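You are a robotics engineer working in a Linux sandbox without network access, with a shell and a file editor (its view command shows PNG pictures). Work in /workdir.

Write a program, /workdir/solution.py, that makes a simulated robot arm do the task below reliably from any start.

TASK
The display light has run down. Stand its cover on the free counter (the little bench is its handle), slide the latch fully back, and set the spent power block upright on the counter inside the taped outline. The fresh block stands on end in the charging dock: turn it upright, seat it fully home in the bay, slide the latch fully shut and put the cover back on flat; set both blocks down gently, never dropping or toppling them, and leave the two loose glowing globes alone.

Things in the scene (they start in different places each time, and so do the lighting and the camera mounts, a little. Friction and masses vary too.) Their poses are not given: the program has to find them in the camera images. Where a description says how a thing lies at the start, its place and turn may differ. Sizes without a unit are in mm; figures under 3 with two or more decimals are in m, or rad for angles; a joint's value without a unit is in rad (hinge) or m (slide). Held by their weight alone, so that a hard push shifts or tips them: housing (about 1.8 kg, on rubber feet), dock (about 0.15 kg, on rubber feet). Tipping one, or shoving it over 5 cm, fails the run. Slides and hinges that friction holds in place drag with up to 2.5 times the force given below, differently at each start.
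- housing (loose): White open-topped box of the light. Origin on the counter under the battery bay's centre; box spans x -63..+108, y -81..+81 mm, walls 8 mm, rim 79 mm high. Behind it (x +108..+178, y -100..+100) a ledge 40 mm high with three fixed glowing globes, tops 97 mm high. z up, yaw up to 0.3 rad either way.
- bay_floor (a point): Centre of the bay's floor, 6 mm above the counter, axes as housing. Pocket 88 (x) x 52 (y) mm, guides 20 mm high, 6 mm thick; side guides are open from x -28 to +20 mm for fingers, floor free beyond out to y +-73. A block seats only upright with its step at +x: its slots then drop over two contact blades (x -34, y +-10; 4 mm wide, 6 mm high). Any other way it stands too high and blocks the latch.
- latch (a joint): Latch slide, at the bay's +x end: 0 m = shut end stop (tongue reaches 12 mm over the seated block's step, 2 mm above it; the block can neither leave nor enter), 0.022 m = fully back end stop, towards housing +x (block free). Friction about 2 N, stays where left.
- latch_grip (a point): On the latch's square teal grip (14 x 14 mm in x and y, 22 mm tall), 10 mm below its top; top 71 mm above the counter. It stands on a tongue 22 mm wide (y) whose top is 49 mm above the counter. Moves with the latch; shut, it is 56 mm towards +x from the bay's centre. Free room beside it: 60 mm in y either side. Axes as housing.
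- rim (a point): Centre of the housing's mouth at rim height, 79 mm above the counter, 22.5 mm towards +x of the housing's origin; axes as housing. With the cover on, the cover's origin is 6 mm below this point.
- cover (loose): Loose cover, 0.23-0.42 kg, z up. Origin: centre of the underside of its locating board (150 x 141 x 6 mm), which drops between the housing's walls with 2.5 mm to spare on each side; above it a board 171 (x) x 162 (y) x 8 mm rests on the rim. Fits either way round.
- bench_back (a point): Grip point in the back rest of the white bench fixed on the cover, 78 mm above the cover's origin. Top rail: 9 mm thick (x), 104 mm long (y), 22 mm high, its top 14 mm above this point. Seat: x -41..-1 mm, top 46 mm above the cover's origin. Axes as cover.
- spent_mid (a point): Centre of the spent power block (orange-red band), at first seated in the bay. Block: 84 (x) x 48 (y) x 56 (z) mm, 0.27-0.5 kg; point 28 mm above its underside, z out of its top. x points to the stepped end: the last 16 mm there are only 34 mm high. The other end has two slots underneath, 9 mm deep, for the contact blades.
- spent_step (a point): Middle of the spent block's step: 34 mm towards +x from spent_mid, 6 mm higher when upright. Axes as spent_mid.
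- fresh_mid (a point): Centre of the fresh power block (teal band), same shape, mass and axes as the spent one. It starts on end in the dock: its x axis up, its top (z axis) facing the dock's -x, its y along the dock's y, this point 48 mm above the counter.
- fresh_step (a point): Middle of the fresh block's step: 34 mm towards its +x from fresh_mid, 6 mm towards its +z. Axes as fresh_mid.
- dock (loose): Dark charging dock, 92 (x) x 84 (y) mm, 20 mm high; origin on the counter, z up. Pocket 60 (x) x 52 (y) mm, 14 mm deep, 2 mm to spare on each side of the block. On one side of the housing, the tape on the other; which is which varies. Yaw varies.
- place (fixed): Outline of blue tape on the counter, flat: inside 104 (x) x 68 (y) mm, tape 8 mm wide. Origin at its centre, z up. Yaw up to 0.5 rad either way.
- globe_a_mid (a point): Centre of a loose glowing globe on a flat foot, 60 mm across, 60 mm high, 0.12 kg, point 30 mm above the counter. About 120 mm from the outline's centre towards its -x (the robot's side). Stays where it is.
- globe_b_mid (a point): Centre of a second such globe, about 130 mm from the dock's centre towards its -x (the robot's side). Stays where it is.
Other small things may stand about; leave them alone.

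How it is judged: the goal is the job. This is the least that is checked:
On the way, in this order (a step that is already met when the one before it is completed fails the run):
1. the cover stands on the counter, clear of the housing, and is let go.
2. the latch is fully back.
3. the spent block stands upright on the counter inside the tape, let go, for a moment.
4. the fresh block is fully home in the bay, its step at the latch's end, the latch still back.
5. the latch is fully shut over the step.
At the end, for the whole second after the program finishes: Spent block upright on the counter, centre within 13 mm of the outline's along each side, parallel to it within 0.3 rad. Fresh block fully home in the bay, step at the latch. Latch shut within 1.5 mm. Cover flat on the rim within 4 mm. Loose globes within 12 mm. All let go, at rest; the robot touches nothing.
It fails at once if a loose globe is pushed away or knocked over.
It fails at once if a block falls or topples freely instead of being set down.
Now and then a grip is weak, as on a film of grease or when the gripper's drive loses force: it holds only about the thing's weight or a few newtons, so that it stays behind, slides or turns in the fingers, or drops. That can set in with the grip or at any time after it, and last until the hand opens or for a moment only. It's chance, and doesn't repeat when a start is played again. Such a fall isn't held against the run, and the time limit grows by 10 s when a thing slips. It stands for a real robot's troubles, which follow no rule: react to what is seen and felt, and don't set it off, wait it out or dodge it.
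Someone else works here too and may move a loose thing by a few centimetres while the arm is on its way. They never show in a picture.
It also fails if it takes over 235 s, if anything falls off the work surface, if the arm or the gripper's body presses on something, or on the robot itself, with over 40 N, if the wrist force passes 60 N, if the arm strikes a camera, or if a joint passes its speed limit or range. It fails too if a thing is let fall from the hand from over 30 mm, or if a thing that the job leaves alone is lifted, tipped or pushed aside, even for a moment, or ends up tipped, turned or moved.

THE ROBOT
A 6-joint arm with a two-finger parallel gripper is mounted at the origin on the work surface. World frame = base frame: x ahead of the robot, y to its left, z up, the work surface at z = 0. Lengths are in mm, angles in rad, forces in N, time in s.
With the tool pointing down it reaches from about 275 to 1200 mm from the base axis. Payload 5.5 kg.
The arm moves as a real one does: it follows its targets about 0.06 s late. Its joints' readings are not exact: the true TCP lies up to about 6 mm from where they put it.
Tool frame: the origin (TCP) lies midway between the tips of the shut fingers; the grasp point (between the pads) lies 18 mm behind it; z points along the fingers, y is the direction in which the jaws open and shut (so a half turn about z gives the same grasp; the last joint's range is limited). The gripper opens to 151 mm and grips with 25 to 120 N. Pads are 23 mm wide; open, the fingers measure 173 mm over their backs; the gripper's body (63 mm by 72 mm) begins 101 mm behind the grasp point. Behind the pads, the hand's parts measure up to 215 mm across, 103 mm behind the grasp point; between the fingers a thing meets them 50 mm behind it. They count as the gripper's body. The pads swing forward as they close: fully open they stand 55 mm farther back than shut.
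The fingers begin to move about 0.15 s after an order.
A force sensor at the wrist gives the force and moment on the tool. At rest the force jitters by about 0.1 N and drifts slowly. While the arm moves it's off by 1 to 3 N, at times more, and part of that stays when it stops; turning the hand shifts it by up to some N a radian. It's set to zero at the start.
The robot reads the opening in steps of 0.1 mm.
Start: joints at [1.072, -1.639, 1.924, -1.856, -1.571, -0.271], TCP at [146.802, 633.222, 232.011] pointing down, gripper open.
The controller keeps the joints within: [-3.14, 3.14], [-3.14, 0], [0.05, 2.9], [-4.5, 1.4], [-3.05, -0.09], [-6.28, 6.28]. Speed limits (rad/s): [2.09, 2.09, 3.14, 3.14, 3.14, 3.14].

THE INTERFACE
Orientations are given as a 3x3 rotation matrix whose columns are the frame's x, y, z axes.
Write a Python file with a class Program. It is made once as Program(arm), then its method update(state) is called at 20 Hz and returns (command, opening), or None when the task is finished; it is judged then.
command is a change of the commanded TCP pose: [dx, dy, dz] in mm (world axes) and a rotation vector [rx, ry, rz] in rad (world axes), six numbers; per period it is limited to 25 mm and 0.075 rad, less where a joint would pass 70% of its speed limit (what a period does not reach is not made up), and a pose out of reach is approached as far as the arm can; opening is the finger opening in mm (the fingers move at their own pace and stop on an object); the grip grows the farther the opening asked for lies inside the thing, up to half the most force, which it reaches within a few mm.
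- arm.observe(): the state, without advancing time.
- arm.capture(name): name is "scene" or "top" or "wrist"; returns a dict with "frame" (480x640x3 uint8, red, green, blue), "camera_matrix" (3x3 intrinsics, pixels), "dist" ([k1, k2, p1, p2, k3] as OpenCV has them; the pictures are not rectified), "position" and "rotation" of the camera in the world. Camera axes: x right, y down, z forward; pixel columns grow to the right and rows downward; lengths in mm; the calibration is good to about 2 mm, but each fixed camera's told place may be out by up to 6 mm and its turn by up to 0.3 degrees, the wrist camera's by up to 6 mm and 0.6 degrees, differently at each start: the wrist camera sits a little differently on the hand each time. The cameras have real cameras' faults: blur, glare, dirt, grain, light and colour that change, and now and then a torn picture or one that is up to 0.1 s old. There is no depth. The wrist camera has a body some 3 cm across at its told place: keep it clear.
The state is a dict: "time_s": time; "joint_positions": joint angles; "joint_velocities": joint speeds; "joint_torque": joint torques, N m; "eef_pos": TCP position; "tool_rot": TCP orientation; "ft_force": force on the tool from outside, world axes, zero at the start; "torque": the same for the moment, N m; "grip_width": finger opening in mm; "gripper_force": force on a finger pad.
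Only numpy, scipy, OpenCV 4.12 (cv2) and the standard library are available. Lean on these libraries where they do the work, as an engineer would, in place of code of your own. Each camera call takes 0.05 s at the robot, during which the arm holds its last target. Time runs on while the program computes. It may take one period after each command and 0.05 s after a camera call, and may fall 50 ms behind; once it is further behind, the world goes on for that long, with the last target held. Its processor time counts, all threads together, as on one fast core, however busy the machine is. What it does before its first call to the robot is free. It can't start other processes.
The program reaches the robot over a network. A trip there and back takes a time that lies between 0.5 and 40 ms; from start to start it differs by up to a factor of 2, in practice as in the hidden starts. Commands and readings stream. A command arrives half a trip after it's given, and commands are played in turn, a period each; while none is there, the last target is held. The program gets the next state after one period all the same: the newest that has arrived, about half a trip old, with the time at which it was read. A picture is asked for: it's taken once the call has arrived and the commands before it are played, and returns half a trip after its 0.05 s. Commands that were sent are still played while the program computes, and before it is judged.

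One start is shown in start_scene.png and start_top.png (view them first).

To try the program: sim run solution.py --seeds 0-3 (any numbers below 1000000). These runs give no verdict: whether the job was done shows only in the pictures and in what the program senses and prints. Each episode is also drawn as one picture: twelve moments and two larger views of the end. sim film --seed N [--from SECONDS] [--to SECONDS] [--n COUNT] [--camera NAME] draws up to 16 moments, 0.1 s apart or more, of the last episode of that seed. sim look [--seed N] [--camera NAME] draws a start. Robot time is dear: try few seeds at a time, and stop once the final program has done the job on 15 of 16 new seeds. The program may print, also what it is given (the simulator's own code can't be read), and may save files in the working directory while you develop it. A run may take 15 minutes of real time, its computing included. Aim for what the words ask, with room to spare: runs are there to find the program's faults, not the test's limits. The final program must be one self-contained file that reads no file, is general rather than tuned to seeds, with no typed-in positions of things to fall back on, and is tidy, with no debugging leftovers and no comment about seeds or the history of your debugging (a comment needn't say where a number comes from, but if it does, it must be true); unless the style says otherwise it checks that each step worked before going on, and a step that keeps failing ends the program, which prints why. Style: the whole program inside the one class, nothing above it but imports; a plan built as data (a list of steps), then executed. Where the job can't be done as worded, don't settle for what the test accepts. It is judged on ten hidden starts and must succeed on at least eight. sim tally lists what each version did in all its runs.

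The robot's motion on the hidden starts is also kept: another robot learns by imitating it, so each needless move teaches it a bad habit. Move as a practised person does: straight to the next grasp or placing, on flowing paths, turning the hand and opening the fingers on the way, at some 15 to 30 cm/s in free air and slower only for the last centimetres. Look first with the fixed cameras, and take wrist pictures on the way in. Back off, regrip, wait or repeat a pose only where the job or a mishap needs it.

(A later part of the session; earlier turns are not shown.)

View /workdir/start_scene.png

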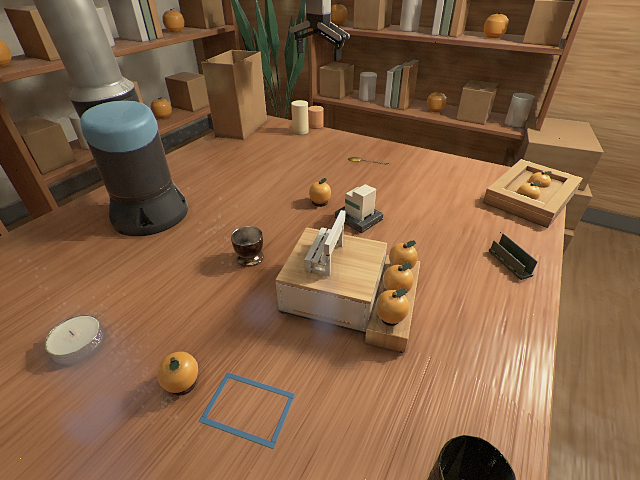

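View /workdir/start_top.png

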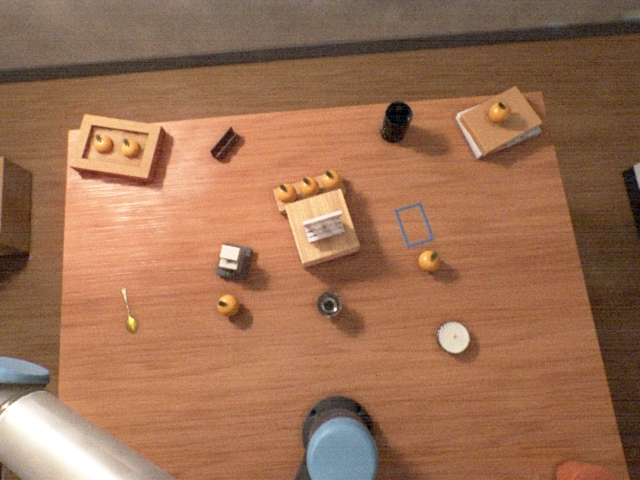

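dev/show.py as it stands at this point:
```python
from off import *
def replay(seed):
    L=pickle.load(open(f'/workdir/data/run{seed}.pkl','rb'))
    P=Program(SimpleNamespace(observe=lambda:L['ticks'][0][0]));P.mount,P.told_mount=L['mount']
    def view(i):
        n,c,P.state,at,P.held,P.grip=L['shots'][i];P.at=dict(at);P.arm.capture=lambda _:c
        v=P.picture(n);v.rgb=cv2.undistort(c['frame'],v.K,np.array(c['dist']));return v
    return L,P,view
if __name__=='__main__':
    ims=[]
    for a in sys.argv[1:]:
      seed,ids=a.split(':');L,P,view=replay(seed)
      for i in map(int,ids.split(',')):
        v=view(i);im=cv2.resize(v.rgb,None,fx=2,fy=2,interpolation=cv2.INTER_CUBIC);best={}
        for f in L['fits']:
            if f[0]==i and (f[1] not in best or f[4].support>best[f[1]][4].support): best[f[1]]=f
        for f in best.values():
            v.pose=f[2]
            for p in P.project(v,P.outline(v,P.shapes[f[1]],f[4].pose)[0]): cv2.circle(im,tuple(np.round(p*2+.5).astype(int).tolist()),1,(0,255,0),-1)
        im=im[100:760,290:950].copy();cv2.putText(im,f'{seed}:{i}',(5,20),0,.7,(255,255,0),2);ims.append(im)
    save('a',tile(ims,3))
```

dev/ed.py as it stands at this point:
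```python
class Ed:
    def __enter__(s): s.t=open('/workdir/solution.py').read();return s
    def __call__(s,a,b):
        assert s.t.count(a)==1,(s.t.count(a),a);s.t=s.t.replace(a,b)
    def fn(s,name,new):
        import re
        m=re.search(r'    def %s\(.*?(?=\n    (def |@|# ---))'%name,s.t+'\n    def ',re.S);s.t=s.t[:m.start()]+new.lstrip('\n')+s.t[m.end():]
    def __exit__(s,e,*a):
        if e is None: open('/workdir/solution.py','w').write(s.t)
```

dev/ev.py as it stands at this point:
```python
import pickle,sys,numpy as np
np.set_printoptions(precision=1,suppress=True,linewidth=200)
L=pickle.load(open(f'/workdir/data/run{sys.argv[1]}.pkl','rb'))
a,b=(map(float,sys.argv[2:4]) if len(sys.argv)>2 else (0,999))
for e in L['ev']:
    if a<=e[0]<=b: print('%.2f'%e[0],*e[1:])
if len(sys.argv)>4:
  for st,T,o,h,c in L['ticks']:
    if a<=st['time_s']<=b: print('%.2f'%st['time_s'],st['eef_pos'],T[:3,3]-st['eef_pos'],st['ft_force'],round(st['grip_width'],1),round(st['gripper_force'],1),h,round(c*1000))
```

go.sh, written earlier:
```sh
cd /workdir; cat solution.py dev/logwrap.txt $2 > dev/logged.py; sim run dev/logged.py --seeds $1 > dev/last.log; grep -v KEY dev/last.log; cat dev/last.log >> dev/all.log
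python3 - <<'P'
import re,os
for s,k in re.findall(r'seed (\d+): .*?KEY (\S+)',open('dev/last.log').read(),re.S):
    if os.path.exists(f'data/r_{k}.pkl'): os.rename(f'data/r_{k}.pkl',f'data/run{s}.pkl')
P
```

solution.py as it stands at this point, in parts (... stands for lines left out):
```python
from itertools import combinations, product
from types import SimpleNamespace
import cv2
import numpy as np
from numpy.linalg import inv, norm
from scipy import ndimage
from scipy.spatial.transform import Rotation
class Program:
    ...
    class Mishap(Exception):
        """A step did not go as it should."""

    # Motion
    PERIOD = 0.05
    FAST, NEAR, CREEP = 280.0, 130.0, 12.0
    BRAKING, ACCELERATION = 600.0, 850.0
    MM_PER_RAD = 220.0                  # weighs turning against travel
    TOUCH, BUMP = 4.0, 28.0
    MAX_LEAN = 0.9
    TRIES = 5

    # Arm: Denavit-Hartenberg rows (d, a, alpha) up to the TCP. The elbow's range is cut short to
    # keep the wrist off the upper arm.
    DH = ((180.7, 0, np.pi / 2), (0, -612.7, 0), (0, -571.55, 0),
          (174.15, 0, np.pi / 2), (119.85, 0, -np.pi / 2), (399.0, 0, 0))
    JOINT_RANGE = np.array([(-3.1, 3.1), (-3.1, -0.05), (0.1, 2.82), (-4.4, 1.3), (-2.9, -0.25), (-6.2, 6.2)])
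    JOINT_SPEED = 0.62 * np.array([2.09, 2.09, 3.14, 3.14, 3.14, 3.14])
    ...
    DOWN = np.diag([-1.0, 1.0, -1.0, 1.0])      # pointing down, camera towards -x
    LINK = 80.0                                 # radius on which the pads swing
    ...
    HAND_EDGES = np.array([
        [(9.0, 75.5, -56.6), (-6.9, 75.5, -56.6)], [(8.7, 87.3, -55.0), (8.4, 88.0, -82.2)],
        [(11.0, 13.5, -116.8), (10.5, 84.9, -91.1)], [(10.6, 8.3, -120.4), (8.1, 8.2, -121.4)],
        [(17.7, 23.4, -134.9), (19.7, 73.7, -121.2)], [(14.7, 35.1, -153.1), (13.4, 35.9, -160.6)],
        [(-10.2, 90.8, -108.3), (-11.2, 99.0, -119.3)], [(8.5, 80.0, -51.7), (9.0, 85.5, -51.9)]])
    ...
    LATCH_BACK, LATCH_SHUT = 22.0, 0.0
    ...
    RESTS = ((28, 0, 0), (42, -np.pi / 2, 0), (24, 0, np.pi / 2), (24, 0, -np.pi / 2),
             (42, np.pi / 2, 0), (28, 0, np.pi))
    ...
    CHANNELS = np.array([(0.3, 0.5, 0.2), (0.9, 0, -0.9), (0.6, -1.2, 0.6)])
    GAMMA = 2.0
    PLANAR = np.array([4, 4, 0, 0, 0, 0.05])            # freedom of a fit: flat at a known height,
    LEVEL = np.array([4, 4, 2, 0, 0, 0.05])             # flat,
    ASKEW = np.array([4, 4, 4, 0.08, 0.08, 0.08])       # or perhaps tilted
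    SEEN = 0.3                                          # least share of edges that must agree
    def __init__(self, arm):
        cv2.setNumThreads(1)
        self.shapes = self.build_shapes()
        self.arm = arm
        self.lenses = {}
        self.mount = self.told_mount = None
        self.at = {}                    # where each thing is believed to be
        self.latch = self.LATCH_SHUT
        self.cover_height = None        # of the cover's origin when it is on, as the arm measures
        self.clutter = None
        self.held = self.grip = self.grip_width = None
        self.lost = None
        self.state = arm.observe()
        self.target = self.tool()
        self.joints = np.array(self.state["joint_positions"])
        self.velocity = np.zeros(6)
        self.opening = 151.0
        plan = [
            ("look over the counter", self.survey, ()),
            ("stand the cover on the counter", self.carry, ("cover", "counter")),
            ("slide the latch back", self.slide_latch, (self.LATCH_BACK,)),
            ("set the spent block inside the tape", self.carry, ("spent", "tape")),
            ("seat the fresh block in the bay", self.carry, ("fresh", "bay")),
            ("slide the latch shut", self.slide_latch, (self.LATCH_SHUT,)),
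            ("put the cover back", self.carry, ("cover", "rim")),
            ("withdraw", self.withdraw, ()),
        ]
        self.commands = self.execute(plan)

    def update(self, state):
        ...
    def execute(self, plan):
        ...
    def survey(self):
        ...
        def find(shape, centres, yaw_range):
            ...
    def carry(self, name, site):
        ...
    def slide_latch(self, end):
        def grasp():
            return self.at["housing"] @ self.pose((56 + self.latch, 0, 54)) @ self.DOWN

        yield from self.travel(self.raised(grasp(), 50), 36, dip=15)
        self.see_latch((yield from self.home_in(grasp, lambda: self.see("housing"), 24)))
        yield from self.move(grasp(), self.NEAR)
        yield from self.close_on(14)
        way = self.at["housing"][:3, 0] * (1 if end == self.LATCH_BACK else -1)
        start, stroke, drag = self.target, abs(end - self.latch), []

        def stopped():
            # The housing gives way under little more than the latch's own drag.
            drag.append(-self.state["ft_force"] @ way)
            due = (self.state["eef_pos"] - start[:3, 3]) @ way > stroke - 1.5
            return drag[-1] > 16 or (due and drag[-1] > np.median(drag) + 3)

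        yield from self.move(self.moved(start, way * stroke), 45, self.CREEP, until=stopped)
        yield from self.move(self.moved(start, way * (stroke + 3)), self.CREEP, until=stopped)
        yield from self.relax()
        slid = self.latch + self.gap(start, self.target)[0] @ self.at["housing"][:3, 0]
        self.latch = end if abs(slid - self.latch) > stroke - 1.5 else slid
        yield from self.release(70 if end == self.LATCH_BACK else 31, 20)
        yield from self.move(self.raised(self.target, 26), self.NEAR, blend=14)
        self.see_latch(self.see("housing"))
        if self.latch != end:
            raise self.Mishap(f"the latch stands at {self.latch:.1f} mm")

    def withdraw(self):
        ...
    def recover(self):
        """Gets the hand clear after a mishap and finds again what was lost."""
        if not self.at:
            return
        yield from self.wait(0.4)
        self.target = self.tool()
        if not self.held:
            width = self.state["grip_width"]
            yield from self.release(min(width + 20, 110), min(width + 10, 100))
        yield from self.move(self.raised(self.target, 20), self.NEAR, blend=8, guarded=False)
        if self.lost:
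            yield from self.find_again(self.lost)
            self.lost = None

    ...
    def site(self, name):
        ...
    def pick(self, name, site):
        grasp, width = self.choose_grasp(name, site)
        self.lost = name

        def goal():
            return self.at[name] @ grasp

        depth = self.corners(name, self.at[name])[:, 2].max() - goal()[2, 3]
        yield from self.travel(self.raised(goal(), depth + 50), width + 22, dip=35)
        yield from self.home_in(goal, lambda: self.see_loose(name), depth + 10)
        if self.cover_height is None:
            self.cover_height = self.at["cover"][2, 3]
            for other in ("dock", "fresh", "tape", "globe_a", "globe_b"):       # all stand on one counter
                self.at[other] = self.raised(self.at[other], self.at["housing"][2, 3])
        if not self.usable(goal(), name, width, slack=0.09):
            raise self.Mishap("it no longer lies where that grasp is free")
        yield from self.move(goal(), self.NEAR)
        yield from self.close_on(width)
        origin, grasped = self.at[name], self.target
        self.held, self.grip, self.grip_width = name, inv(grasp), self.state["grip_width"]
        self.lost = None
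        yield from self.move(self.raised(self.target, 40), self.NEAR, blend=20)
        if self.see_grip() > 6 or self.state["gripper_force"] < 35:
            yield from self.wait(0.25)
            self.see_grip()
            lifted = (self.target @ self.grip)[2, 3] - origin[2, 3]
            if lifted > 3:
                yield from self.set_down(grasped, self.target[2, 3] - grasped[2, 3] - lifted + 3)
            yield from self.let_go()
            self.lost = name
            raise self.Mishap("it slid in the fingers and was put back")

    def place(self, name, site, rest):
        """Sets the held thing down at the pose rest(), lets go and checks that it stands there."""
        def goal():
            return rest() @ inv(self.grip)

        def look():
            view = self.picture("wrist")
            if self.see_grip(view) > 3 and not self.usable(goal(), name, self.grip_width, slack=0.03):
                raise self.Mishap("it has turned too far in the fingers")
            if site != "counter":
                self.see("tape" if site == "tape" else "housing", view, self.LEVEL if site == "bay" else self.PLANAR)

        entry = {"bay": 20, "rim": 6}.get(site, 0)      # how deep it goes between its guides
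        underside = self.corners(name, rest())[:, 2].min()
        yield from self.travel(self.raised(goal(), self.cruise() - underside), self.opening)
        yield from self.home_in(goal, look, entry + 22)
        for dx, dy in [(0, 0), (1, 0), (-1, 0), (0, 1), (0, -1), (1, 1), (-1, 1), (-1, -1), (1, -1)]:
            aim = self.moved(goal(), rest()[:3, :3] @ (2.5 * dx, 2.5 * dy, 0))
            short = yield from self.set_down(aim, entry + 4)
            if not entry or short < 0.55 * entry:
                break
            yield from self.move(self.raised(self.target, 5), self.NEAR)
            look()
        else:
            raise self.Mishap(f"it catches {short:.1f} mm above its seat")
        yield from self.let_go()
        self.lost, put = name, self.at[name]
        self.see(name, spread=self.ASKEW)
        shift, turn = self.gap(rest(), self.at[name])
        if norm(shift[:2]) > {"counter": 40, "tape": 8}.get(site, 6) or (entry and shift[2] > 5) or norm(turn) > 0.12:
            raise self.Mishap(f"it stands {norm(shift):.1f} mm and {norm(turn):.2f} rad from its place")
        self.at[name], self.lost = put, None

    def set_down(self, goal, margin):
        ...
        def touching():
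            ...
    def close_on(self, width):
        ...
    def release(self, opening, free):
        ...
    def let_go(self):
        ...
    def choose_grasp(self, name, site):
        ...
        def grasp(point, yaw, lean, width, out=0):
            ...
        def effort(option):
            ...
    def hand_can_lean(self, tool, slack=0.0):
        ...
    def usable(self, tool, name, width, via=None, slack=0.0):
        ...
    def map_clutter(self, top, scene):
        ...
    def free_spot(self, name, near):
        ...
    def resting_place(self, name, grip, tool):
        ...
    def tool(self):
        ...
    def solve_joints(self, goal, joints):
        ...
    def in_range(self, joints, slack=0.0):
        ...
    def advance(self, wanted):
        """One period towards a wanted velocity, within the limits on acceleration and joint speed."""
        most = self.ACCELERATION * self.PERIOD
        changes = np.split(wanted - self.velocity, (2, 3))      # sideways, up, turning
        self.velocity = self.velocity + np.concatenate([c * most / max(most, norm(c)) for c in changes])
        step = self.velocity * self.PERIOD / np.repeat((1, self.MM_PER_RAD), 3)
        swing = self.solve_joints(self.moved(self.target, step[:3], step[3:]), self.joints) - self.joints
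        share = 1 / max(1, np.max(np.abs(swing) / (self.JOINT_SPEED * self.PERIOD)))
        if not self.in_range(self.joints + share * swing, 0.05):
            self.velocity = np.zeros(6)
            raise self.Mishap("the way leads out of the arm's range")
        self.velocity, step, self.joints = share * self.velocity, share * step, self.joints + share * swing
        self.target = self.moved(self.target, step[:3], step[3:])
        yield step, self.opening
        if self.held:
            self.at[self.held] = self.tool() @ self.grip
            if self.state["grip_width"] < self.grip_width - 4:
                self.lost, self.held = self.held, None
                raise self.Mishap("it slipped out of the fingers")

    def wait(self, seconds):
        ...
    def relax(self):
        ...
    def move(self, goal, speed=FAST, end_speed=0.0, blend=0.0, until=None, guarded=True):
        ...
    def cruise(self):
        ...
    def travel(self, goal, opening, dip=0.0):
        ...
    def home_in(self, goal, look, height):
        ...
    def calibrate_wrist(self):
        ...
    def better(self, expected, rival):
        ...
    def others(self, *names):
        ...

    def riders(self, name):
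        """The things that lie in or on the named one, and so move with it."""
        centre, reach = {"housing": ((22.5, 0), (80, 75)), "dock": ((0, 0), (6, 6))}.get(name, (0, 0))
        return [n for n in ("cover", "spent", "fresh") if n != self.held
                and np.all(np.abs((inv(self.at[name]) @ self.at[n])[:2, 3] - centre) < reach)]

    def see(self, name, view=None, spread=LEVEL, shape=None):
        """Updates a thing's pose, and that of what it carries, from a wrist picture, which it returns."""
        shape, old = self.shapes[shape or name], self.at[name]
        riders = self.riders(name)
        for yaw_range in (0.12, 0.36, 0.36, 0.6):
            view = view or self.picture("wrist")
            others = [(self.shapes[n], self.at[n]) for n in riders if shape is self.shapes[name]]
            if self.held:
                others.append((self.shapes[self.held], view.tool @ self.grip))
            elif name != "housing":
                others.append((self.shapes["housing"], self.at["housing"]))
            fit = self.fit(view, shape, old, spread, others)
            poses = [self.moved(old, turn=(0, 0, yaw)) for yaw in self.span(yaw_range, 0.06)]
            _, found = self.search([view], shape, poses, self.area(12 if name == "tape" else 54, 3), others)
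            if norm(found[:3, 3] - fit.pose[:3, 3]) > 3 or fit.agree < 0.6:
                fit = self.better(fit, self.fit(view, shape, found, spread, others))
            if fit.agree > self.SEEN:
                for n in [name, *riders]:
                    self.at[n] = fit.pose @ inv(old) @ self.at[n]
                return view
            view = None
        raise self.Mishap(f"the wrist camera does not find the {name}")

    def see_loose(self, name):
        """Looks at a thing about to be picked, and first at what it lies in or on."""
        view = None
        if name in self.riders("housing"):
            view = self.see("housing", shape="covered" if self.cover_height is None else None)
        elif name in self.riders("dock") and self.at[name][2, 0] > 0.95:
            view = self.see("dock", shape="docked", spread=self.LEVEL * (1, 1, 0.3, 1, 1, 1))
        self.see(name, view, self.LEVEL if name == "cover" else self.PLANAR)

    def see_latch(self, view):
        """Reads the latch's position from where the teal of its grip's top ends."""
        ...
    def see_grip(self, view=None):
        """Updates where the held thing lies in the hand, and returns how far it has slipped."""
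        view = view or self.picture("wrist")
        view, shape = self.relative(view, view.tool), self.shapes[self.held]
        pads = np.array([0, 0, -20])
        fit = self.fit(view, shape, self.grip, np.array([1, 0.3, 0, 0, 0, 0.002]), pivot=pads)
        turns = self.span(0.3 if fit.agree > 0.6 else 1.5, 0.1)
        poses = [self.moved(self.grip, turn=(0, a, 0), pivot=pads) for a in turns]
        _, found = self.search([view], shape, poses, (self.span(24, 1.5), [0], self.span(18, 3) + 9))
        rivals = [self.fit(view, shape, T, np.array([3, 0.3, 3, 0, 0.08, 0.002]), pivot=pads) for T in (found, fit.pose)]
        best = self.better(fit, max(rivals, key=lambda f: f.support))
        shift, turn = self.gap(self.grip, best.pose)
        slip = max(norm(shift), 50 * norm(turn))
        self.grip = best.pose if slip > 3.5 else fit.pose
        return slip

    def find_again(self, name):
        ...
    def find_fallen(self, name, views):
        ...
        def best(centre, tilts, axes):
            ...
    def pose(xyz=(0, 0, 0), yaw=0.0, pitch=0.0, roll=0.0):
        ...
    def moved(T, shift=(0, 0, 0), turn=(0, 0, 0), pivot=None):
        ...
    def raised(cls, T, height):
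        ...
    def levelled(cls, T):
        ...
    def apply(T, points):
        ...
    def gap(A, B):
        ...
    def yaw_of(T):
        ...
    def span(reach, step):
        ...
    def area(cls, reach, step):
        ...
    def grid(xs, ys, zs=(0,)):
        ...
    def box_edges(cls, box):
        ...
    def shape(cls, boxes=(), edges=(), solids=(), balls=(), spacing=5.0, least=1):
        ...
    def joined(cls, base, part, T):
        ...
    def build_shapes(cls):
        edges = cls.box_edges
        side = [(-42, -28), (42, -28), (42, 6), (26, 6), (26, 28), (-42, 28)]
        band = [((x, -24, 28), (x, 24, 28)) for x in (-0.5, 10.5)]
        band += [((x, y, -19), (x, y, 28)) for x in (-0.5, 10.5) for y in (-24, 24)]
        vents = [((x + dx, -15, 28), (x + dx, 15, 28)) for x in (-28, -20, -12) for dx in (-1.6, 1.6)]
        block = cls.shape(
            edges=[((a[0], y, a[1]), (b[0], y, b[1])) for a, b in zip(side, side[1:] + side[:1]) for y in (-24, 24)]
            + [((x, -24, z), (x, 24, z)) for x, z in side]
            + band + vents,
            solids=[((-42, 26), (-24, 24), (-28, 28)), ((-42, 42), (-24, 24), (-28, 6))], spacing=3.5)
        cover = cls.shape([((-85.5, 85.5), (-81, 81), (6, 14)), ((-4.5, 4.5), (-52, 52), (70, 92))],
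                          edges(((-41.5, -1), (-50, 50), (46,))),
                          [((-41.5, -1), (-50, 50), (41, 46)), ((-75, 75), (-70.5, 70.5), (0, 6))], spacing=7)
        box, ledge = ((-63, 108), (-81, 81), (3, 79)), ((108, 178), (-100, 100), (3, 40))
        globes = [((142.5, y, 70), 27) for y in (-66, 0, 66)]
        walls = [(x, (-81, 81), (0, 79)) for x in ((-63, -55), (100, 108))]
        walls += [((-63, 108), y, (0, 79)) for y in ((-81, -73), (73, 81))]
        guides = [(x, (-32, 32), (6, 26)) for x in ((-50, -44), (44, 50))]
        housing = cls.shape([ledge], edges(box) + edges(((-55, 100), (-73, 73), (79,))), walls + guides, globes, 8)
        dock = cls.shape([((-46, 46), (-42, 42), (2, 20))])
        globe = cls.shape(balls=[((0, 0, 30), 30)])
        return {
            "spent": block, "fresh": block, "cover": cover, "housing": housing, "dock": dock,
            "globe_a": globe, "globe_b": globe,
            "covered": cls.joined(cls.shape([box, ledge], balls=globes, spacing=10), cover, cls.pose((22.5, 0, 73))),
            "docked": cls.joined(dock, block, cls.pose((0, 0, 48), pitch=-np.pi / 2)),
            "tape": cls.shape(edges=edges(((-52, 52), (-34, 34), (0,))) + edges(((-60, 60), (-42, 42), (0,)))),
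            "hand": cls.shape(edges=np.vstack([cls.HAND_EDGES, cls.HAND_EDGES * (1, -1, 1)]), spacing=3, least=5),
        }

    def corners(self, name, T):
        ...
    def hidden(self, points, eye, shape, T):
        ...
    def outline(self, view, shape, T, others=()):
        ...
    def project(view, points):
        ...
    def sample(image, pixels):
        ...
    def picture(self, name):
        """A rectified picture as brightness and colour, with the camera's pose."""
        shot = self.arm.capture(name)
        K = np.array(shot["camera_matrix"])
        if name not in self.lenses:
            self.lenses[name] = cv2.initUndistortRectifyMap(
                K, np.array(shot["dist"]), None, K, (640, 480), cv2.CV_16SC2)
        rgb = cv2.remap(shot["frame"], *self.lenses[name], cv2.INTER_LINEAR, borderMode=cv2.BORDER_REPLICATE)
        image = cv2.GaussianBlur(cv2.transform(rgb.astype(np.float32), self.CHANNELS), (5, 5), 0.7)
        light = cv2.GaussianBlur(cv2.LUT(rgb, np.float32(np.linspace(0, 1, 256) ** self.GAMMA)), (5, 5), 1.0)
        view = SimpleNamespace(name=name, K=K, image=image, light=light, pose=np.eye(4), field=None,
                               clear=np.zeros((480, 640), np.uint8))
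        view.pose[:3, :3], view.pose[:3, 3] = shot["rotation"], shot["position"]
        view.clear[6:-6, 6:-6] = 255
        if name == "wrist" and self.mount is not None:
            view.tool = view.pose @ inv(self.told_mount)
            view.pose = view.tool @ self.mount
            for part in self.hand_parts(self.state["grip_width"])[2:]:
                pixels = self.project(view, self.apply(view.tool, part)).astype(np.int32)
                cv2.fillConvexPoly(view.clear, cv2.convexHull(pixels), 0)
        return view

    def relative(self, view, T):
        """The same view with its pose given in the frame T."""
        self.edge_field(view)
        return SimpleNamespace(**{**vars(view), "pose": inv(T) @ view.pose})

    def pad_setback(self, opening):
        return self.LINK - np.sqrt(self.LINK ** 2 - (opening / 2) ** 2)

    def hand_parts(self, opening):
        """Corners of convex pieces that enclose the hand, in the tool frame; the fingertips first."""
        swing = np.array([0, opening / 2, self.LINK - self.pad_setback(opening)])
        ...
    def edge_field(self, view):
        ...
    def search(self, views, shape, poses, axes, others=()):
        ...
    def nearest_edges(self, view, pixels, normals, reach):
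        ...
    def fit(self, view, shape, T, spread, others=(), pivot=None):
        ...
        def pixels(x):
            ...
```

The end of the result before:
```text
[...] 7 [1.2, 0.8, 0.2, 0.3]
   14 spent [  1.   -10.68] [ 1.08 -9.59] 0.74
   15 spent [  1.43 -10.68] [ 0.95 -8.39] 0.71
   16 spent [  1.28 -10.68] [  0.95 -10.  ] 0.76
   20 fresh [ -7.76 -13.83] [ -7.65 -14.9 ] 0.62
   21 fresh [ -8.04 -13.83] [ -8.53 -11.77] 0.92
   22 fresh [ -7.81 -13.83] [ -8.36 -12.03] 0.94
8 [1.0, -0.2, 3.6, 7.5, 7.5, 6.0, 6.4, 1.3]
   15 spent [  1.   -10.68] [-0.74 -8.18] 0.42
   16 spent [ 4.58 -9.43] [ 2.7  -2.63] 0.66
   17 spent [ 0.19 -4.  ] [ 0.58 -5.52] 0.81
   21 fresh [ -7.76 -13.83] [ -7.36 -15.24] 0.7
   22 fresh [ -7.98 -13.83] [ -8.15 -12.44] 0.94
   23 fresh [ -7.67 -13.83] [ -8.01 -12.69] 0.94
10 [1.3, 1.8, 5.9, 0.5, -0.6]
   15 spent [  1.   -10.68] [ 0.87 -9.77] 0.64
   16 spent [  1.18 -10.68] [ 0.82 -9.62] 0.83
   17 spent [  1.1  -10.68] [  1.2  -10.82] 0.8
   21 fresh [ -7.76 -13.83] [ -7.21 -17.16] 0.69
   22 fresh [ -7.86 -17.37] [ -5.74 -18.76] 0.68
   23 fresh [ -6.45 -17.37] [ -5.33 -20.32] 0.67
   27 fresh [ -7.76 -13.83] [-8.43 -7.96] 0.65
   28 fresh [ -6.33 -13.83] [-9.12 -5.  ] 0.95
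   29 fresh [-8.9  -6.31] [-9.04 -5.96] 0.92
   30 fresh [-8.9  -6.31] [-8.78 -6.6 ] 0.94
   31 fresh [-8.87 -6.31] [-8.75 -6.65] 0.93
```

```bash
cd /workdir/dev; cat > bench.py <<'E'
from show import *
from collections import defaultdict
from multiprocessing import Pool
def one(s):
    L,P,view=replay(s);rng=np.random.default_rng(int(s));out=[];seen=set()
    for e in L['ev']:
        if e[1]!='see' or e[2] in('tape','spent','fresh') or e[3] in seen: continue
        seen.add(e[3]);i=int(e[3][1:]);n=e[2]
        f=max([f for f in L['fits'] if f[0]==i and f[1] in (n,{'housing':'covered','dock':'docked'}.get(n))],key=lambda f:f[4].support);T=f[4].pose
        for k in range(5):
            v=view(i);a=rng.uniform(0,6.28);r=(k>0)*rng.uniform(15,45);d=(r*np.cos(a),r*np.sin(a),0);t=(0,0,(k>0)*rng.uniform(-.2,.2));p=P.at[n][:3,3].copy()
            for m in {n,*P.riders(n)}: P.at[m]=P.moved(P.at[m],d,t,p)
            t0=time.process_time()
            try: P.see(n,v,P.PLANAR if P.held=='cover' else P.LEVEL,f[1]);err=norm(P.at[n][:2,3]-T[:2,3])
            except P.Mishap: err=-1
            out.append(((f[1],P.held,k>0),err,time.process_time()-t0,(s,i)))
    return out
R=defaultdict(list)
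for o in Pool(4).map(one,sys.argv[1:]):
    for k,*r in o: R[k].append(r)
for k,r in R.items():
    e=np.array([x[0] for x in r]);print(k,len(e),'lost',(e<0).sum(),'>2',(e>2).sum(),'>5',(e>5).sum(),'t',round(np.median([x[1] for x in r]),3),sorted({x[2] for x in r if x[0]>5 or x[0]<0})[:8])
E
python3 bench.py 0 1 3 4 5 6 7; python3 - <<'E'
from ed import Ed
with Ed() as e:
    e('''edges(box) + edges(((-55, 100), (-73, 73), (79,))), walls''','''edges(box) + inside, walls''')
    e('''        housing = cls.shape([ledge]''','''        inside = [edge for z in (6, 79) for edge in edges(((-55, 100), (-73, 73), (z,)))]
        housing = cls.shape([ledge]''')
    e.fn('see','''
    def see(self, name, view=None, spread=LEVEL, shape=None):
        """Updates a thing's pose, and that of what it carries, from a wrist picture, which it returns."""
        shape, old, riders = self.shapes[shape or name], self.at[name], self.riders(name)
        for yaw_range, enough in ((0.15, 0.45), (0.35, 0.4), (0.35, 0.35), (0.6, self.SEEN)):
            view = view or self.picture("wrist")
            bare = self.without_hand(view)

            def others(T):
                if name != "housing":
                    return [(self.shapes["housing"], self.at["housing"])]
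                return [(self.shapes[n], T @ inv(old) @ self.at[n]) for n in riders if shape is self.shapes[name]]

            # Someone may have moved it, so the place where it was has rivals.
            whole = SimpleNamespace(**{**vars(bare), "clear": np.full_like(bare.clear, 255)})
            area = self.area(12 if name == "tape" else 57, 3)
            found = [self.search([whole], shape, [self.moved(old, turn=(0, 0, yaw))], area, others(old))
                     for yaw in self.span(yaw_range, 0.05)]
            fit = self.fit(bare, shape, old, spread, others(old))
            found = sorted(found, key=lambda f: -f[0])[:1 if fit.agree > 0.6 else 4]
            rivals = [self.fit(bare, shape, T, spread, others(T)) for _, T in found]
            fit = self.better(fit, max(rivals, key=lambda f: f.support))
            if fit.agree > enough:
                for n in {name, *riders}:
                    self.at[n] = fit.pose @ inv(old) @ self.at[n]
                return view
            view = None
        raise self.Mishap(f"the wrist camera does not find the {name}")
''')
    e('''    def pad_setback''','''    def without_hand(self, view):
        """The same wrist view with the hand, and what it holds, blanked out."""
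        clear = view.clear.copy()
        for box in self.shapes[self.held].solids if self.held else ():
            self.blank(view, clear, self.apply(view.tool @ self.grip, self.grid(*box + (-2.5, 2.5))))
        field = self.edge_field(view) * (cv2.erode(clear[::2, ::2], None) > 0)[..., None]
        return SimpleNamespace(**{**vars(view), "clear": clear, "field": field})

    def blank(self, view, mask, points):
        cv2.fillConvexPoly(mask, cv2.convexHull(self.project(view, points).astype(np.int32)), 0)

    def pad_setback''')
    e('''                pixels = self.project(view, self.apply(view.tool, part)).astype(np.int32)
                cv2.fillConvexPoly(view.clear, cv2.convexHull(pixels), 0)
''','''                self.blank(view, view.clear, self.apply(view.tool, part))
''')
    e('''        self.grip = best.pose if slip > 3.5 else fit.pose
        return slip
''','''        # The picture alone is good to a few mm, so a small slip counts only if the grip was felt to fade.
        slipped = slip > 3 if self.faded else slip > 6 and best.support > fit.support + 1.2
        self.grip = best.pose if slipped else fit.pose
        return slipped
''')
    e("and returns how far it has slipped.","and returns whether it has slipped.")
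    e('if self.see_grip() > 6 or self.state["gripper_force"] < 35:','if self.see_grip() or self.state["gripper_force"] < self.FIRM:')
    e("self.see_grip(view) > 3 and","self.see_grip(view) and")
    e("    TOUCH, BUMP = 4.0, 28.0\n","    TOUCH, BUMP = 4.0, 28.0             # on the wrist\n    FIRM = 42.0                         # on a pad\n")
    e("        self.lost = None\n        self.state","        self.faded = False              # whether the present grip has ever lost force\n        self.lost = None                # the thing to find again after a mishap\n        self.state")
    e('''        self.lost = None
        yield from self.move(self.raised(self.target, 40)''','''        self.lost, self.faded = None, False
        yield from self.move(self.raised(self.target, 40)''')
    e('''            self.at[self.held] = self.tool() @ self.grip
''','''            self.at[self.held] = self.tool() @ self.grip
            self.faded |= self.state["gripper_force"] < self.FIRM
''')
    e('''        if norm(shift[:2]) > {"counter": 40, "tape": 8}.get(site, 6) or (entry and shift[2] > 5) or norm(turn) > 0.12:''','''        if norm(shift[:2]) > (30 if site == "counter" else 7) or shift[2] > (4.5 if site == "rim" else 9) or norm(turn) > 0.15:''')
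    e("= put, None","= self.raised(put, np.clip(short, -1.5, 1.5) - short), None")
E
python3 bench.py 0 1 3 4 5 6 7
```

```text
('covered', None, False) 14 lost 0 >2 0 >5 0 t 0.018 []
('covered', None, True) 56 lost 0 >2 6 >5 2 t 0.019 [('1', 4), ('3', 4)]
('housing', None, False) 74 lost 0 >2 0 >5 0 t 0.014 []
('housing', None, True) 296 lost 0 >2 28 >5 21 t 0.016 [('0', 9), ('0', 15), ('0', 16), ('0', 19), ('1', 24), ('1', 25), ('3', 28), ('3', 32)]
('cover', None, False) 28 lost 0 >2 0 >5 0 t 0.011 []
('cover', None, True) 112 lost 0 >2 1 >5 1 t 0.014 [('6', 32)]
('docked', None, False) 14 lost 0 >2 0 >5 0 t 0.015 []
('docked', None, True) 56 lost 0 >2 0 >5 0 t 0.018 []
('housing', 'fresh', False) 16 lost 0 >2 0 >5 0 t 0.011 []
('housing', 'fresh', True) 64 lost 2 >2 14 >5 10 t 0.013 [('1', 21), ('1', 22), ('3', 21), ('4', 21), ('5', 21), ('5', 22), ('6', 21), ('7', 21)]
('housing', 'cover', False) 19 lost 0 >2 0 >5 0 t 0.016 []
('housing', 'cover', True) 76 lost 11 >2 37 >5 27 t 0.019 [('0', 43), ('0', 44), ('1', 31), ('1', 32), ('1', 34), ('3', 48), ('4', 30), ('4', 31)]
('covered', None, False) 14 lost 0 >2 0 >5 0 t 0.026 []
('covered', None, True) 56 lost 0 >2 1 >5 0 t 0.034 []
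('housing', None, False) 74 lost 0 >2 0 >5 0 t 0.026 []
('housing', None, True) 296 lost 0 >2 18 >5 17 t 0.034 [('0', 15), ('0', 17), ('0', 20), ('3', 10), ('3', 11), ('3', 29), ('3', 31), ('3', 41)]
('cover', None, False) 28 lost 0 >2 0 >5 0 t 0.018 []
('cover', None, True) 112 lost 0 >2 0 >5 0 t 0.024 []
('docked', None, False) 14 lost 0 >2 0 >5 0 t 0.022 []
('docked', None, True) 56 lost 0 >2 0 >5 0 t 0.03 []
('housing', 'fresh', False) 16 lost 0 >2 0 >5 0 t 0.022 []
('housing', 'fresh', True) 64 lost 1 >2 3 >5 2 t 0.026 [('4', 21), ('5', 21), ('6', 21)]
('housing', 'cover', False) 19 lost 0 >2 5 >5 0 t 0.027 []
('housing', 'cover', True) 76 lost 0 >2 28 >5 6 t 0.031 [('4', 30), ('6', 30), ('7', 30)]
```

```bash
cd /workdir/dev; python3 - <<'E'
from show import *
ims=[]
for s,i in (('3',10),('3',29),('0',17),('4',30),('6',30),('7',31)):
    L,P,view=replay(s);rng=np.random.default_rng(1);worst=None
    for k in range(10):
        v=view(i);T=P.at['housing'];a=rng.uniform(0,6.28);r=rng.uniform(15,45);d=(r*np.cos(a),r*np.sin(a),0);t=(0,0,rng.uniform(-.2,.2))
        for m in {'housing',*P.riders('housing')}: P.at[m]=P.moved(P.at[m],d,t,T[:3,3])
        P.see('housing',v,P.PLANAR);e=P.at['housing'][:3,3]-T[:3,3]
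        if worst is None or norm(e)>norm(worst[0]): worst=e,P.at['housing']
    b=P.without_hand(v);sh=P.shapes['housing'];f=P.fit(b,sh,T,P.PLANAR);g=P.fit(b,sh,worst[1],P.PLANAR)
    print(s,i,worst[0],P.gap(T,worst[1])[1],f.agree,f.support,f.pose[:3,3]-T[:3,3],g.agree,g.support)
    ims.append(draw(P,b,[(sh,worst[1])],2,(640,600)))
save('a',tile(ims,3))
E
```

View /workdir/pics/a.png

```text
3 10 [ 0.06 -0.07  0.  ] [0. 0. 0.] 0.7508341687920146 7.3696589059517095 [ 0.06 -0.06  0.  ] 0.7496658251485815 7.333456786663179
3 29 [0.   0.09 0.  ] [ 0.  0. -0.] 0.7092725617821519 7.129815864950126 [0.   0.09 0.  ] 0.7092615303638611 7.129661425094055
0 17 [-0.4  -0.01 -0.  ] [0. 0. 0.] 0.5457952483314574 4.703323872241167 [-0.39  0.    0.  ] 0.5514948204250728 4.780846433984888
4 30 [  3.46 -15.15   0.  ] [0.   0.   0.09] 0.5321251743740145 2.698197671760909 [-0.51 -0.06  0.  ] 0.4099472047495967 1.7937897036995007
6 30 [ 1.62 -7.96  0.  ] [0.   0.   0.04] 0.5004084814075709 2.365418748023144 [-0.04 -1.65  0.  ] 0.5073423154448644 2.458738523558915
7 31 [ 1.5  -7.25  0.  ] [0.   0.   0.04] 0.6318928126473138 3.7403014746448684 [1.31 0.09 0.  ] 0.4903398524555976 2.5642121468527477
```

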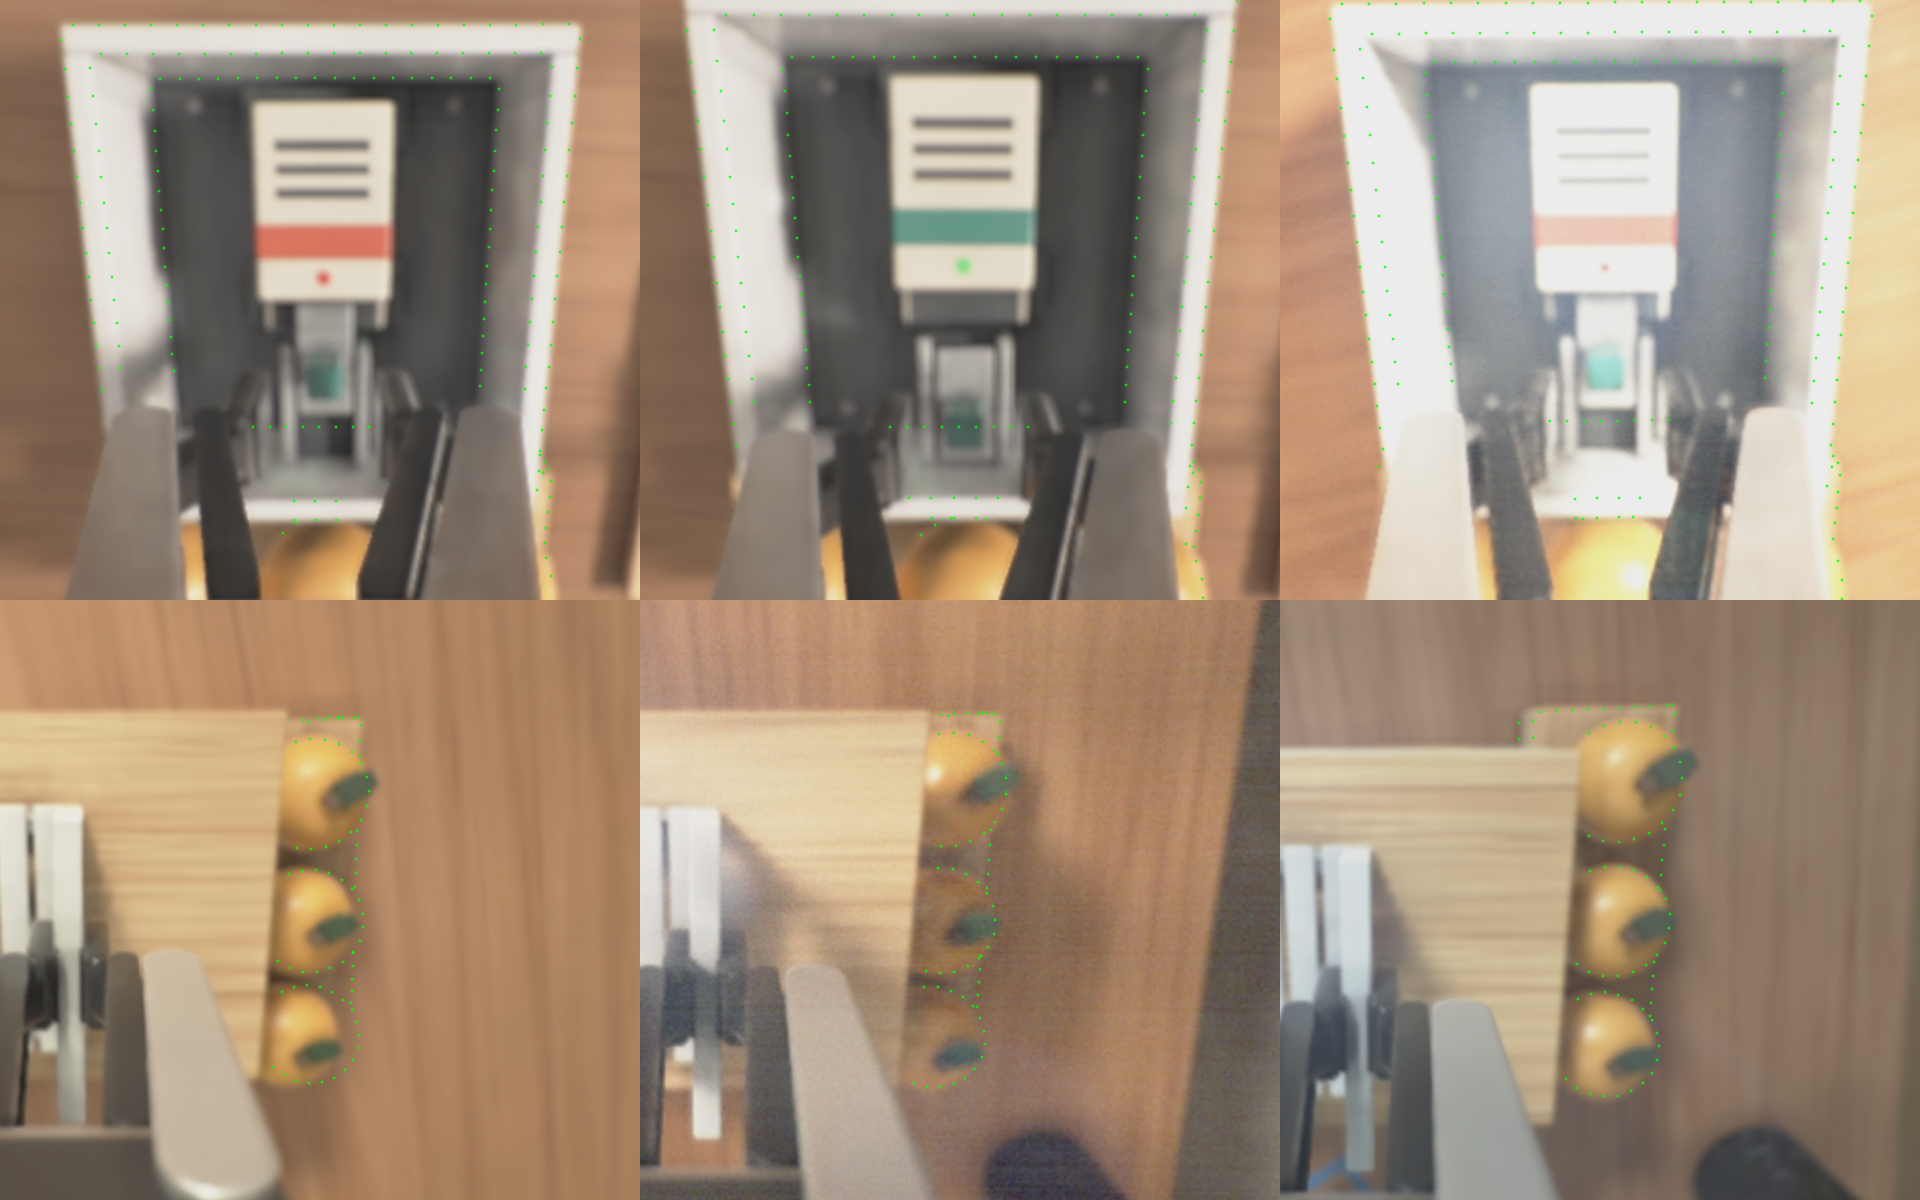

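```bash
cd /workdir/dev; python3 - <<'E'
from ed import Ed
with Ed() as e:
    e.fn('see','''
    def locate(self, name, view, spread=LEVEL, shape=None, yaw_range=0.25):
        """Fits a thing where it is believed to be, or nearby in case someone has moved it."""
        old, bare = self.at[name], self.without_hand(view)
        model = self.shapes[shape or name]

        def others(T):
            if name != "housing":
                return [(self.shapes["housing"], self.at["housing"])]
            return [(self.shapes[n], T @ inv(old) @ self.at[n]) for n in self.riders(name) if not shape]

        fit = self.fit(bare, model, old, spread, others(old))
        whole = SimpleNamespace(**{**vars(bare), "clear": np.full_like(bare.clear, 255)})
        area = self.area(15 if name == "tape" else 57, 3)
        found = [self.search([whole], model, [self.moved(old, turn=(0, 0, yaw))], area, others(old))
                 for yaw in self.span(yaw_range, 0.05)]
        found = sorted(found, key=lambda f: -f[0])[:1 if fit.agree > 0.6 else 4]
        rival = max((self.fit(bare, model, T, spread, others(T)) for _, T in found), key=lambda f: f.support)
        return self.better(fit, self.fit(bare, model, rival.pose, spread, others(rival.pose)))

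    def note(self, name, T):
        """Records a thing's pose and moves what it carries along with it."""
        change = T @ inv(self.at[name])
        for n in {name, *self.riders(name)}:
            self.at[n] = change @ self.at[n]

    def see(self, name, view=None, spread=LEVEL, shape=None):
        """Updates a thing's pose from a wrist picture, which it returns."""
        for yaw_range, enough in ((0.25, 0.45), (0.35, 0.4), (0.35, 0.35), (0.6, self.SEEN)):
            view = view or self.picture("wrist")
            fit = self.locate(name, view, spread, shape, yaw_range)
            if fit.agree > enough:
                self.note(name, fit.pose)
                return view
            view = None
        raise self.Mishap(f"the wrist camera does not find the {name}")

    def align_scene_camera(self, view):
        """Makes the scene camera agree with the wrist camera on where the housing stands."""
        fit = self.locate("housing", view)
        if fit.agree > 0.45 and norm(self.gap(fit.pose, self.at["housing"])[0]) < 20:
            self.scene_pose = self.at["housing"] @ inv(fit.pose) @ view.pose

    def watch_housing(self):
        """Follows the housing with the scene camera, for when the wrist camera's view is blocked."""
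        if self.scene_pose is None:
            return
        seen = self.at["housing"]
        for look in range(3):       # a move counts once two pictures agree on it
            fit = self.locate("housing", self.picture("scene"), self.PLANAR)
            shift, turn = self.gap(seen, fit.pose)
            if fit.agree > 0.45 and norm(shift) < 2 and norm(turn) < 0.02:
                if look and norm(self.gap(self.at["housing"], seen)[0]) > 2:
                    self.note("housing", fit.pose)
                return
            seen = fit.pose
''')
    e('''            if site != "counter":
                self.see("tape" if site == "tape" else "housing", view, self.LEVEL if site == "bay" else self.PLANAR)
''','''            if site == "tape":
                self.see("tape", view, self.PLANAR)
            elif site == "bay":
                self.see("housing", view)
            elif site == "rim":
                self.watch_housing()
''')
    e('''        yield from self.release(70 if end == self.LATCH_BACK else 31, 20)
''','''        yield from self.release(70 if end == self.LATCH_BACK else 31, 14)
        scene = self.picture("scene")
''')
    e('''        self.see_latch(self.see("housing"))
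''','''        self.see_latch(self.see("housing"))
        self.align_scene_camera(scene)
''')
    e('''        if self.lost:
''','''        self.watch_housing()
        if self.lost:
''')
    e("self.mount = self.told_mount = None","self.mount = self.told_mount = self.scene_pose = None")
    e('''        if name == "wrist" and self.mount is not None:''','''        if name == "scene" and self.scene_pose is not None:
            view.pose = self.scene_pose
        if name == "wrist" and self.mount is not None:''')
    e("pose=np.eye(4), field=None,","pose=np.eye(4), tool=self.tool(), field=None,")
    e('''        field = self.edge_field(view) * (cv2.erode(clear[::2, ::2], None) > 0)[..., None]
''','''        field = self.edge_field(view)
        field = field * (cv2.erode(cv2.resize(clear, field.shape[1::-1]), None) > 0)[..., None]
''')
    e("The same wrist view with","The same view with")
E
cat >> logwrap.txt <<'E'
    def locate(s,name,view,*a):
        f=super().locate(name,view,*a)
        if view.name=='scene': sh,tu=s.gap(s.at[name],f.pose);s.ev('scene','#%d'%(len(s.L['shots'])-1),sh,tu*100,round(f.agree,2))
        return f
E
python3 - <<'E'
s=open('inj1.txt').read()
s=s.replace("if site in('bay','rim'): s.shove('housing')","if site in('bay','rim') and site not in s.done: s.done.add(site);s.shove('housing')").replace("    def shove","    done=set()\n    def shove")
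open('inj1.txt','w').write(s)
E
python3 bench.py 0 1 3 4 5 6 7 | grep -v "'cover', [TF]"; sh go.sh 9,11 dev/inj1.txt; for s in 9 11; do python3 ev.py $s | grep -E "SHOVE|SET|scene|housing"; echo; done
```

```text
('covered', None, False) 14 lost 0 >2 0 >5 0 t 0.041 []
('covered', None, True) 56 lost 0 >2 0 >5 0 t 0.046 []
('housing', None, False) 74 lost 0 >2 0 >5 0 t 0.041 []
('housing', None, True) 296 lost 0 >2 13 >5 9 t 0.048 [('0', 15), ('0', 20), ('3', 43), ('5', 13), ('5', 26), ('6', 11), ('6', 13), ('6', 26)]
('cover', None, False) 28 lost 0 >2 0 >5 0 t 0.026 []
('cover', None, True) 112 lost 0 >2 0 >5 0 t 0.033 []
('docked', None, False) 14 lost 0 >2 0 >5 0 t 0.035 []
('docked', None, True) 56 lost 0 >2 0 >5 0 t 0.043 []
('housing', 'fresh', False) 16 lost 0 >2 0 >5 0 t 0.034 []
('housing', 'fresh', True) 64 lost 0 >2 0 >5 0 t 0.038 []
seed 9: ran (41.23 s, 0.46 s of it while the program computed)
  peaks (forces smoothed over 0.04 s; joint_speed as a share of its limit): {'wrist_N': 24.95, 'joint_speed': 0.59}
  printed:
    Done after 39.8 s.
seed 11: ran (53.8 s, 0.46 s of it while the program computed)
  peaks (forces smoothed over 0.04 s; joint_speed as a share of its limit): {'wrist_N': 57.29, 'joint_speed': 0.53}
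  printed:
    30.6 s, seat the fresh block in the bay: it slid in the fingers and was put back
    36.7 s, seat the fresh block in the bay: the hand ran into something
    Done after 52.3 s.
seed 9 drawn, picture: /workdir/pics/film_35_9.png
seed 11 drawn, picture: /workdir/pics/film_35_11.png
2 run
0.60 SHOVE housing [-37.7   4.6   0. ] 0.08
3.45 see housing #3 [545.6 -29.9   4. ] d [ 43.4 -10.5   4. ] [ 0.   0.  -7.8] [0.15, 0.64, 0.38, 0.24, 0.23, 0.63] v 136
4.12 see housing #4 [545.  -28.3   4.9] d [-0.6  1.6  1. ] [ 0.   0.  -0.2] [0.74, 0.74, 0.74] v 64
8.15 SET 1.1 [-2.7  1.7  9.2]
8.75 SHOVE housing [-28.9 -24.7   0. ] 0.05
10.32 see housing #9 [546.6 -27.9   4.5] d [30.5 25.1 -0.5] [ 0.   0.  -4.8] [0.13, 0.71, 0.69, 0.74, 0.25, 0.71] v 179
10.88 see housing #10 [546.2 -27.5   4.3] d [-0.4  0.4 -0.1] [ 0.   0.  -0.3] [0.61, 0.61, 0.61] v 60
12.77 see housing #12 [546.2 -27.5   4.2] d [-0.1 -0.  -0.1] [0.  0.  0.1] [0.56, 0.56, 0.38, 0.52, 0.12, 0.57] v 128
12.77 scene #12 [-6.6  1.6 -1.1] [0.  0.  0.7] 0.8
13.31 see housing #13 [546.1 -27.7   4.1] d [-0.1 -0.2 -0.1] [ 0.   0.  -0.3] [0.78, 0.78, 0.78] v 160
13.52 see housing #14 [545.9 -27.8   4.1] d [-0.2 -0.1  0. ] [0.  0.  0.2] [0.59, 0.59, 0.43, 0.59, 0.2, 0.59] v 73
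17.86 SET -0.6 [-2.9 -0.6 12.5]
18.51 SHOVE dock [29.3 24.2  0. ] 0.12
22.90 SHOVE housing [-24.7 -28.8   0. ] -0.05
24.66 see housing #22 [547.  -27.9   3.6] d [25.8 28.8 -0.5] [0.  0.  5.4] [0.09, 0.96, 0.98, 0.91, 0.11, 0.98] v 173
25.47 see housing #23 [545.9 -27.4   2.8] d [-1.1  0.5 -0.8] [ 0.   0.  -0.5] [0.83, 0.83, 0.83] v 77
27.82 SET 0.8 [-1.1  1.4 14.7]
29.33 see housing #25 [546.2 -27.3   4. ] d [0.3 0.1 1.2] [0.  0.  0.1] [0.6, 0.6, 0.61] v 152
29.50 see housing #26 [546.1 -27.4   4.2] d [-0.2 -0.1  0.2] [0.  0.  0.1] [0.6, 0.6, 0.6] v 114
31.43 see housing #28 [545.9 -27.4   4.3] d [-0.2  0.   0.2] [ 0.   0.  -0.2] [0.62, 0.62, 0.62] v 128
31.43 scene #28 [-0.2  0.4 -0.7] [0.  0.  0.1] 0.79
31.43 SHOVE cover [20.3 32.1  0. ] 0.15
35.02 SHOVE housing [ 18.7 -33.1   0. ] 0.1
36.58 scene #33 [-19.1  35.9   0. ] [  0.    0.  -10.7] 0.83
36.58 scene #34 [-19.2  35.8   0. ] [  0.    0.  -10.7] 0.87
37.25 scene #36 [ 0.3 -3.1  0. ] [0. 0. 1.] 0.78
37.25 scene #37 [ 0.3 -3.1  0. ] [0. 0. 1.] 0.79
37.25 scene #39 [-0.  -0.1  0. ] [0.  0.  0.1] 0.79
38.69 SET 0.8 [-14.8   3.7  22.6]

0.51 SHOVE housing [16.7 34.1  0. ] -0.11
3.56 see housing #3 [599.6 -36.2   5.5] d [-11.1 -34.4   5.5] [0.  0.  8.8] [0.2, 0.61, 0.43, 0.37, 0.25, 0.68] v 136
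4.12 see housing #4 [600.  -34.    5.9] d [0.4 2.2 0.4] [ 0.   0.  -0.9] [0.7, 0.7, 0.7] v 62
4.12 see housing #5 [599.9 -34.3   6.1] d [-0.1 -0.2  0.2] [0.  0.  0.1] [0.75, 0.75, 0.73] v 62
8.07 SET 0.4 [-4.1 -0.6 10.5]
8.68 SHOVE housing [-27.1 -26.7   0. ] 0.04
10.03 see housing #10 [601.  -34.7   5.5] d [28.2 26.3 -0.6] [ 0.   0.  -3.8] [0.14, 0.74, 0.73, 0.21, 0.15, 0.73] v 203
10.70 see housing #11 [601.3 -34.5   5.2] d [ 0.2  0.2 -0.3] [ 0.  0. -0.] [0.74, 0.74, 0.73] v 60
12.57 see housing #13 [601.3 -34.5   4.9] d [-0.  -0.  -0.3] [ 0.   0.  -0.1] [0.66, 0.66, 0.66] v 128
12.57 scene #13 [-7.5 -1.7 -6.2] [0.  0.  0.8] 0.78
13.09 see housing #14 [600.9 -34.6   4.8] d [-0.4 -0.1 -0.1] [ 0.  0. -0.] [0.65, 0.65, 0.65] v 160
13.31 see housing #15 [600.7 -34.6   4.9] d [-0.2 -0.   0. ] [ 0.   0.  -0.1] [0.56, 0.56, 0.42, 0.2, 0.16, 0.56] v 73
17.45 SET -1.3 [-1.4  2.   8.7]
18.10 SHOVE dock [34.9 15.1  0. ] -0.09
24.93 SET 2.6 [-1.9 -1.1  7.9]
25.77 SHOVE fresh [-1.1 38.   0. ] -0.11
29.82 SET 0.4 [-0.8 -0.2  2.8]
31.43 scene #30 [0.5 0.2 0. ] [0.  0.  0.1] 0.83
31.43 SHOVE fresh [-31.  -21.9   0. ] -0.1
33.86 SHOVE housing [-35.3  14.    0. ] 0.19
35.92 see housing #35 [574.4 -25.4   5.2] d [ 9.  -4.9  0.3] [  0.    0.  -20.1] [0.09, 0.28, 0.23, 0.45, 0.1, 0.46] v 172
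37.23 scene #36 [26.  -8.9  0. ] [0.  0.  0.8] 0.81
37.23 scene #37 [26.  -8.9  0. ] [0.  0.  0.8] 0.82
37.55 see housing #39 [600.7 -35.1   5.1] d [ 0.4 -0.8 -0.1] [0.  0.  0.2] [0.0, 0.44, 0.23, 0.21, 0.44, 0.43, 0.89, 0.46, 0.49] v 138
38.17 see housing #40 [600.5 -34.4   3.6] d [-0.2  0.7 -1.5] [0.  0.  0.1] [0.95, 0.95, 0.95] v 86
40.48 SET 1.7 [-1.   0.6 11. ]
41.99 see housing #42 [600.5 -34.3   4.7] d [0.  0.2 1.1] [ 0.   0.  -0.1] [0.68, 0.68, 0.68] v 152
42.15 see housing #43 [600.3 -34.2   4.7] d [-0.2  0.1  0. ] [0. 0. 0.] [0.65, 0.65, 0.64] v 114
44.08 see housing #45 [599.9 -34.1   5. ] d [-0.4  0.1  0.3] [ 0.  0. -0.] [0.73, 0.73, 0.73] v 128
44.08 scene #45 [-0.   0.4 -0.6] [ 0.   0.  -0.1] 0.79
44.08 SHOVE cover [36.4 10.8  0. ] -0.07
47.55 SHOVE housing [-33.2 -18.4   0. ] -0.03
49.17 scene #50 [33.2 18.4  0. ] [0.  0.  2.8] 0.78
49.17 scene #51 [33.3 18.4  0. ] [0.  0.  2.8] 0.78
49.94 scene #53 [ 0.1 -0.2  0. ] [ 0.  0. -0.] 0.77
51.26 SET 0.1 [-9.6  3.  15.6]
```

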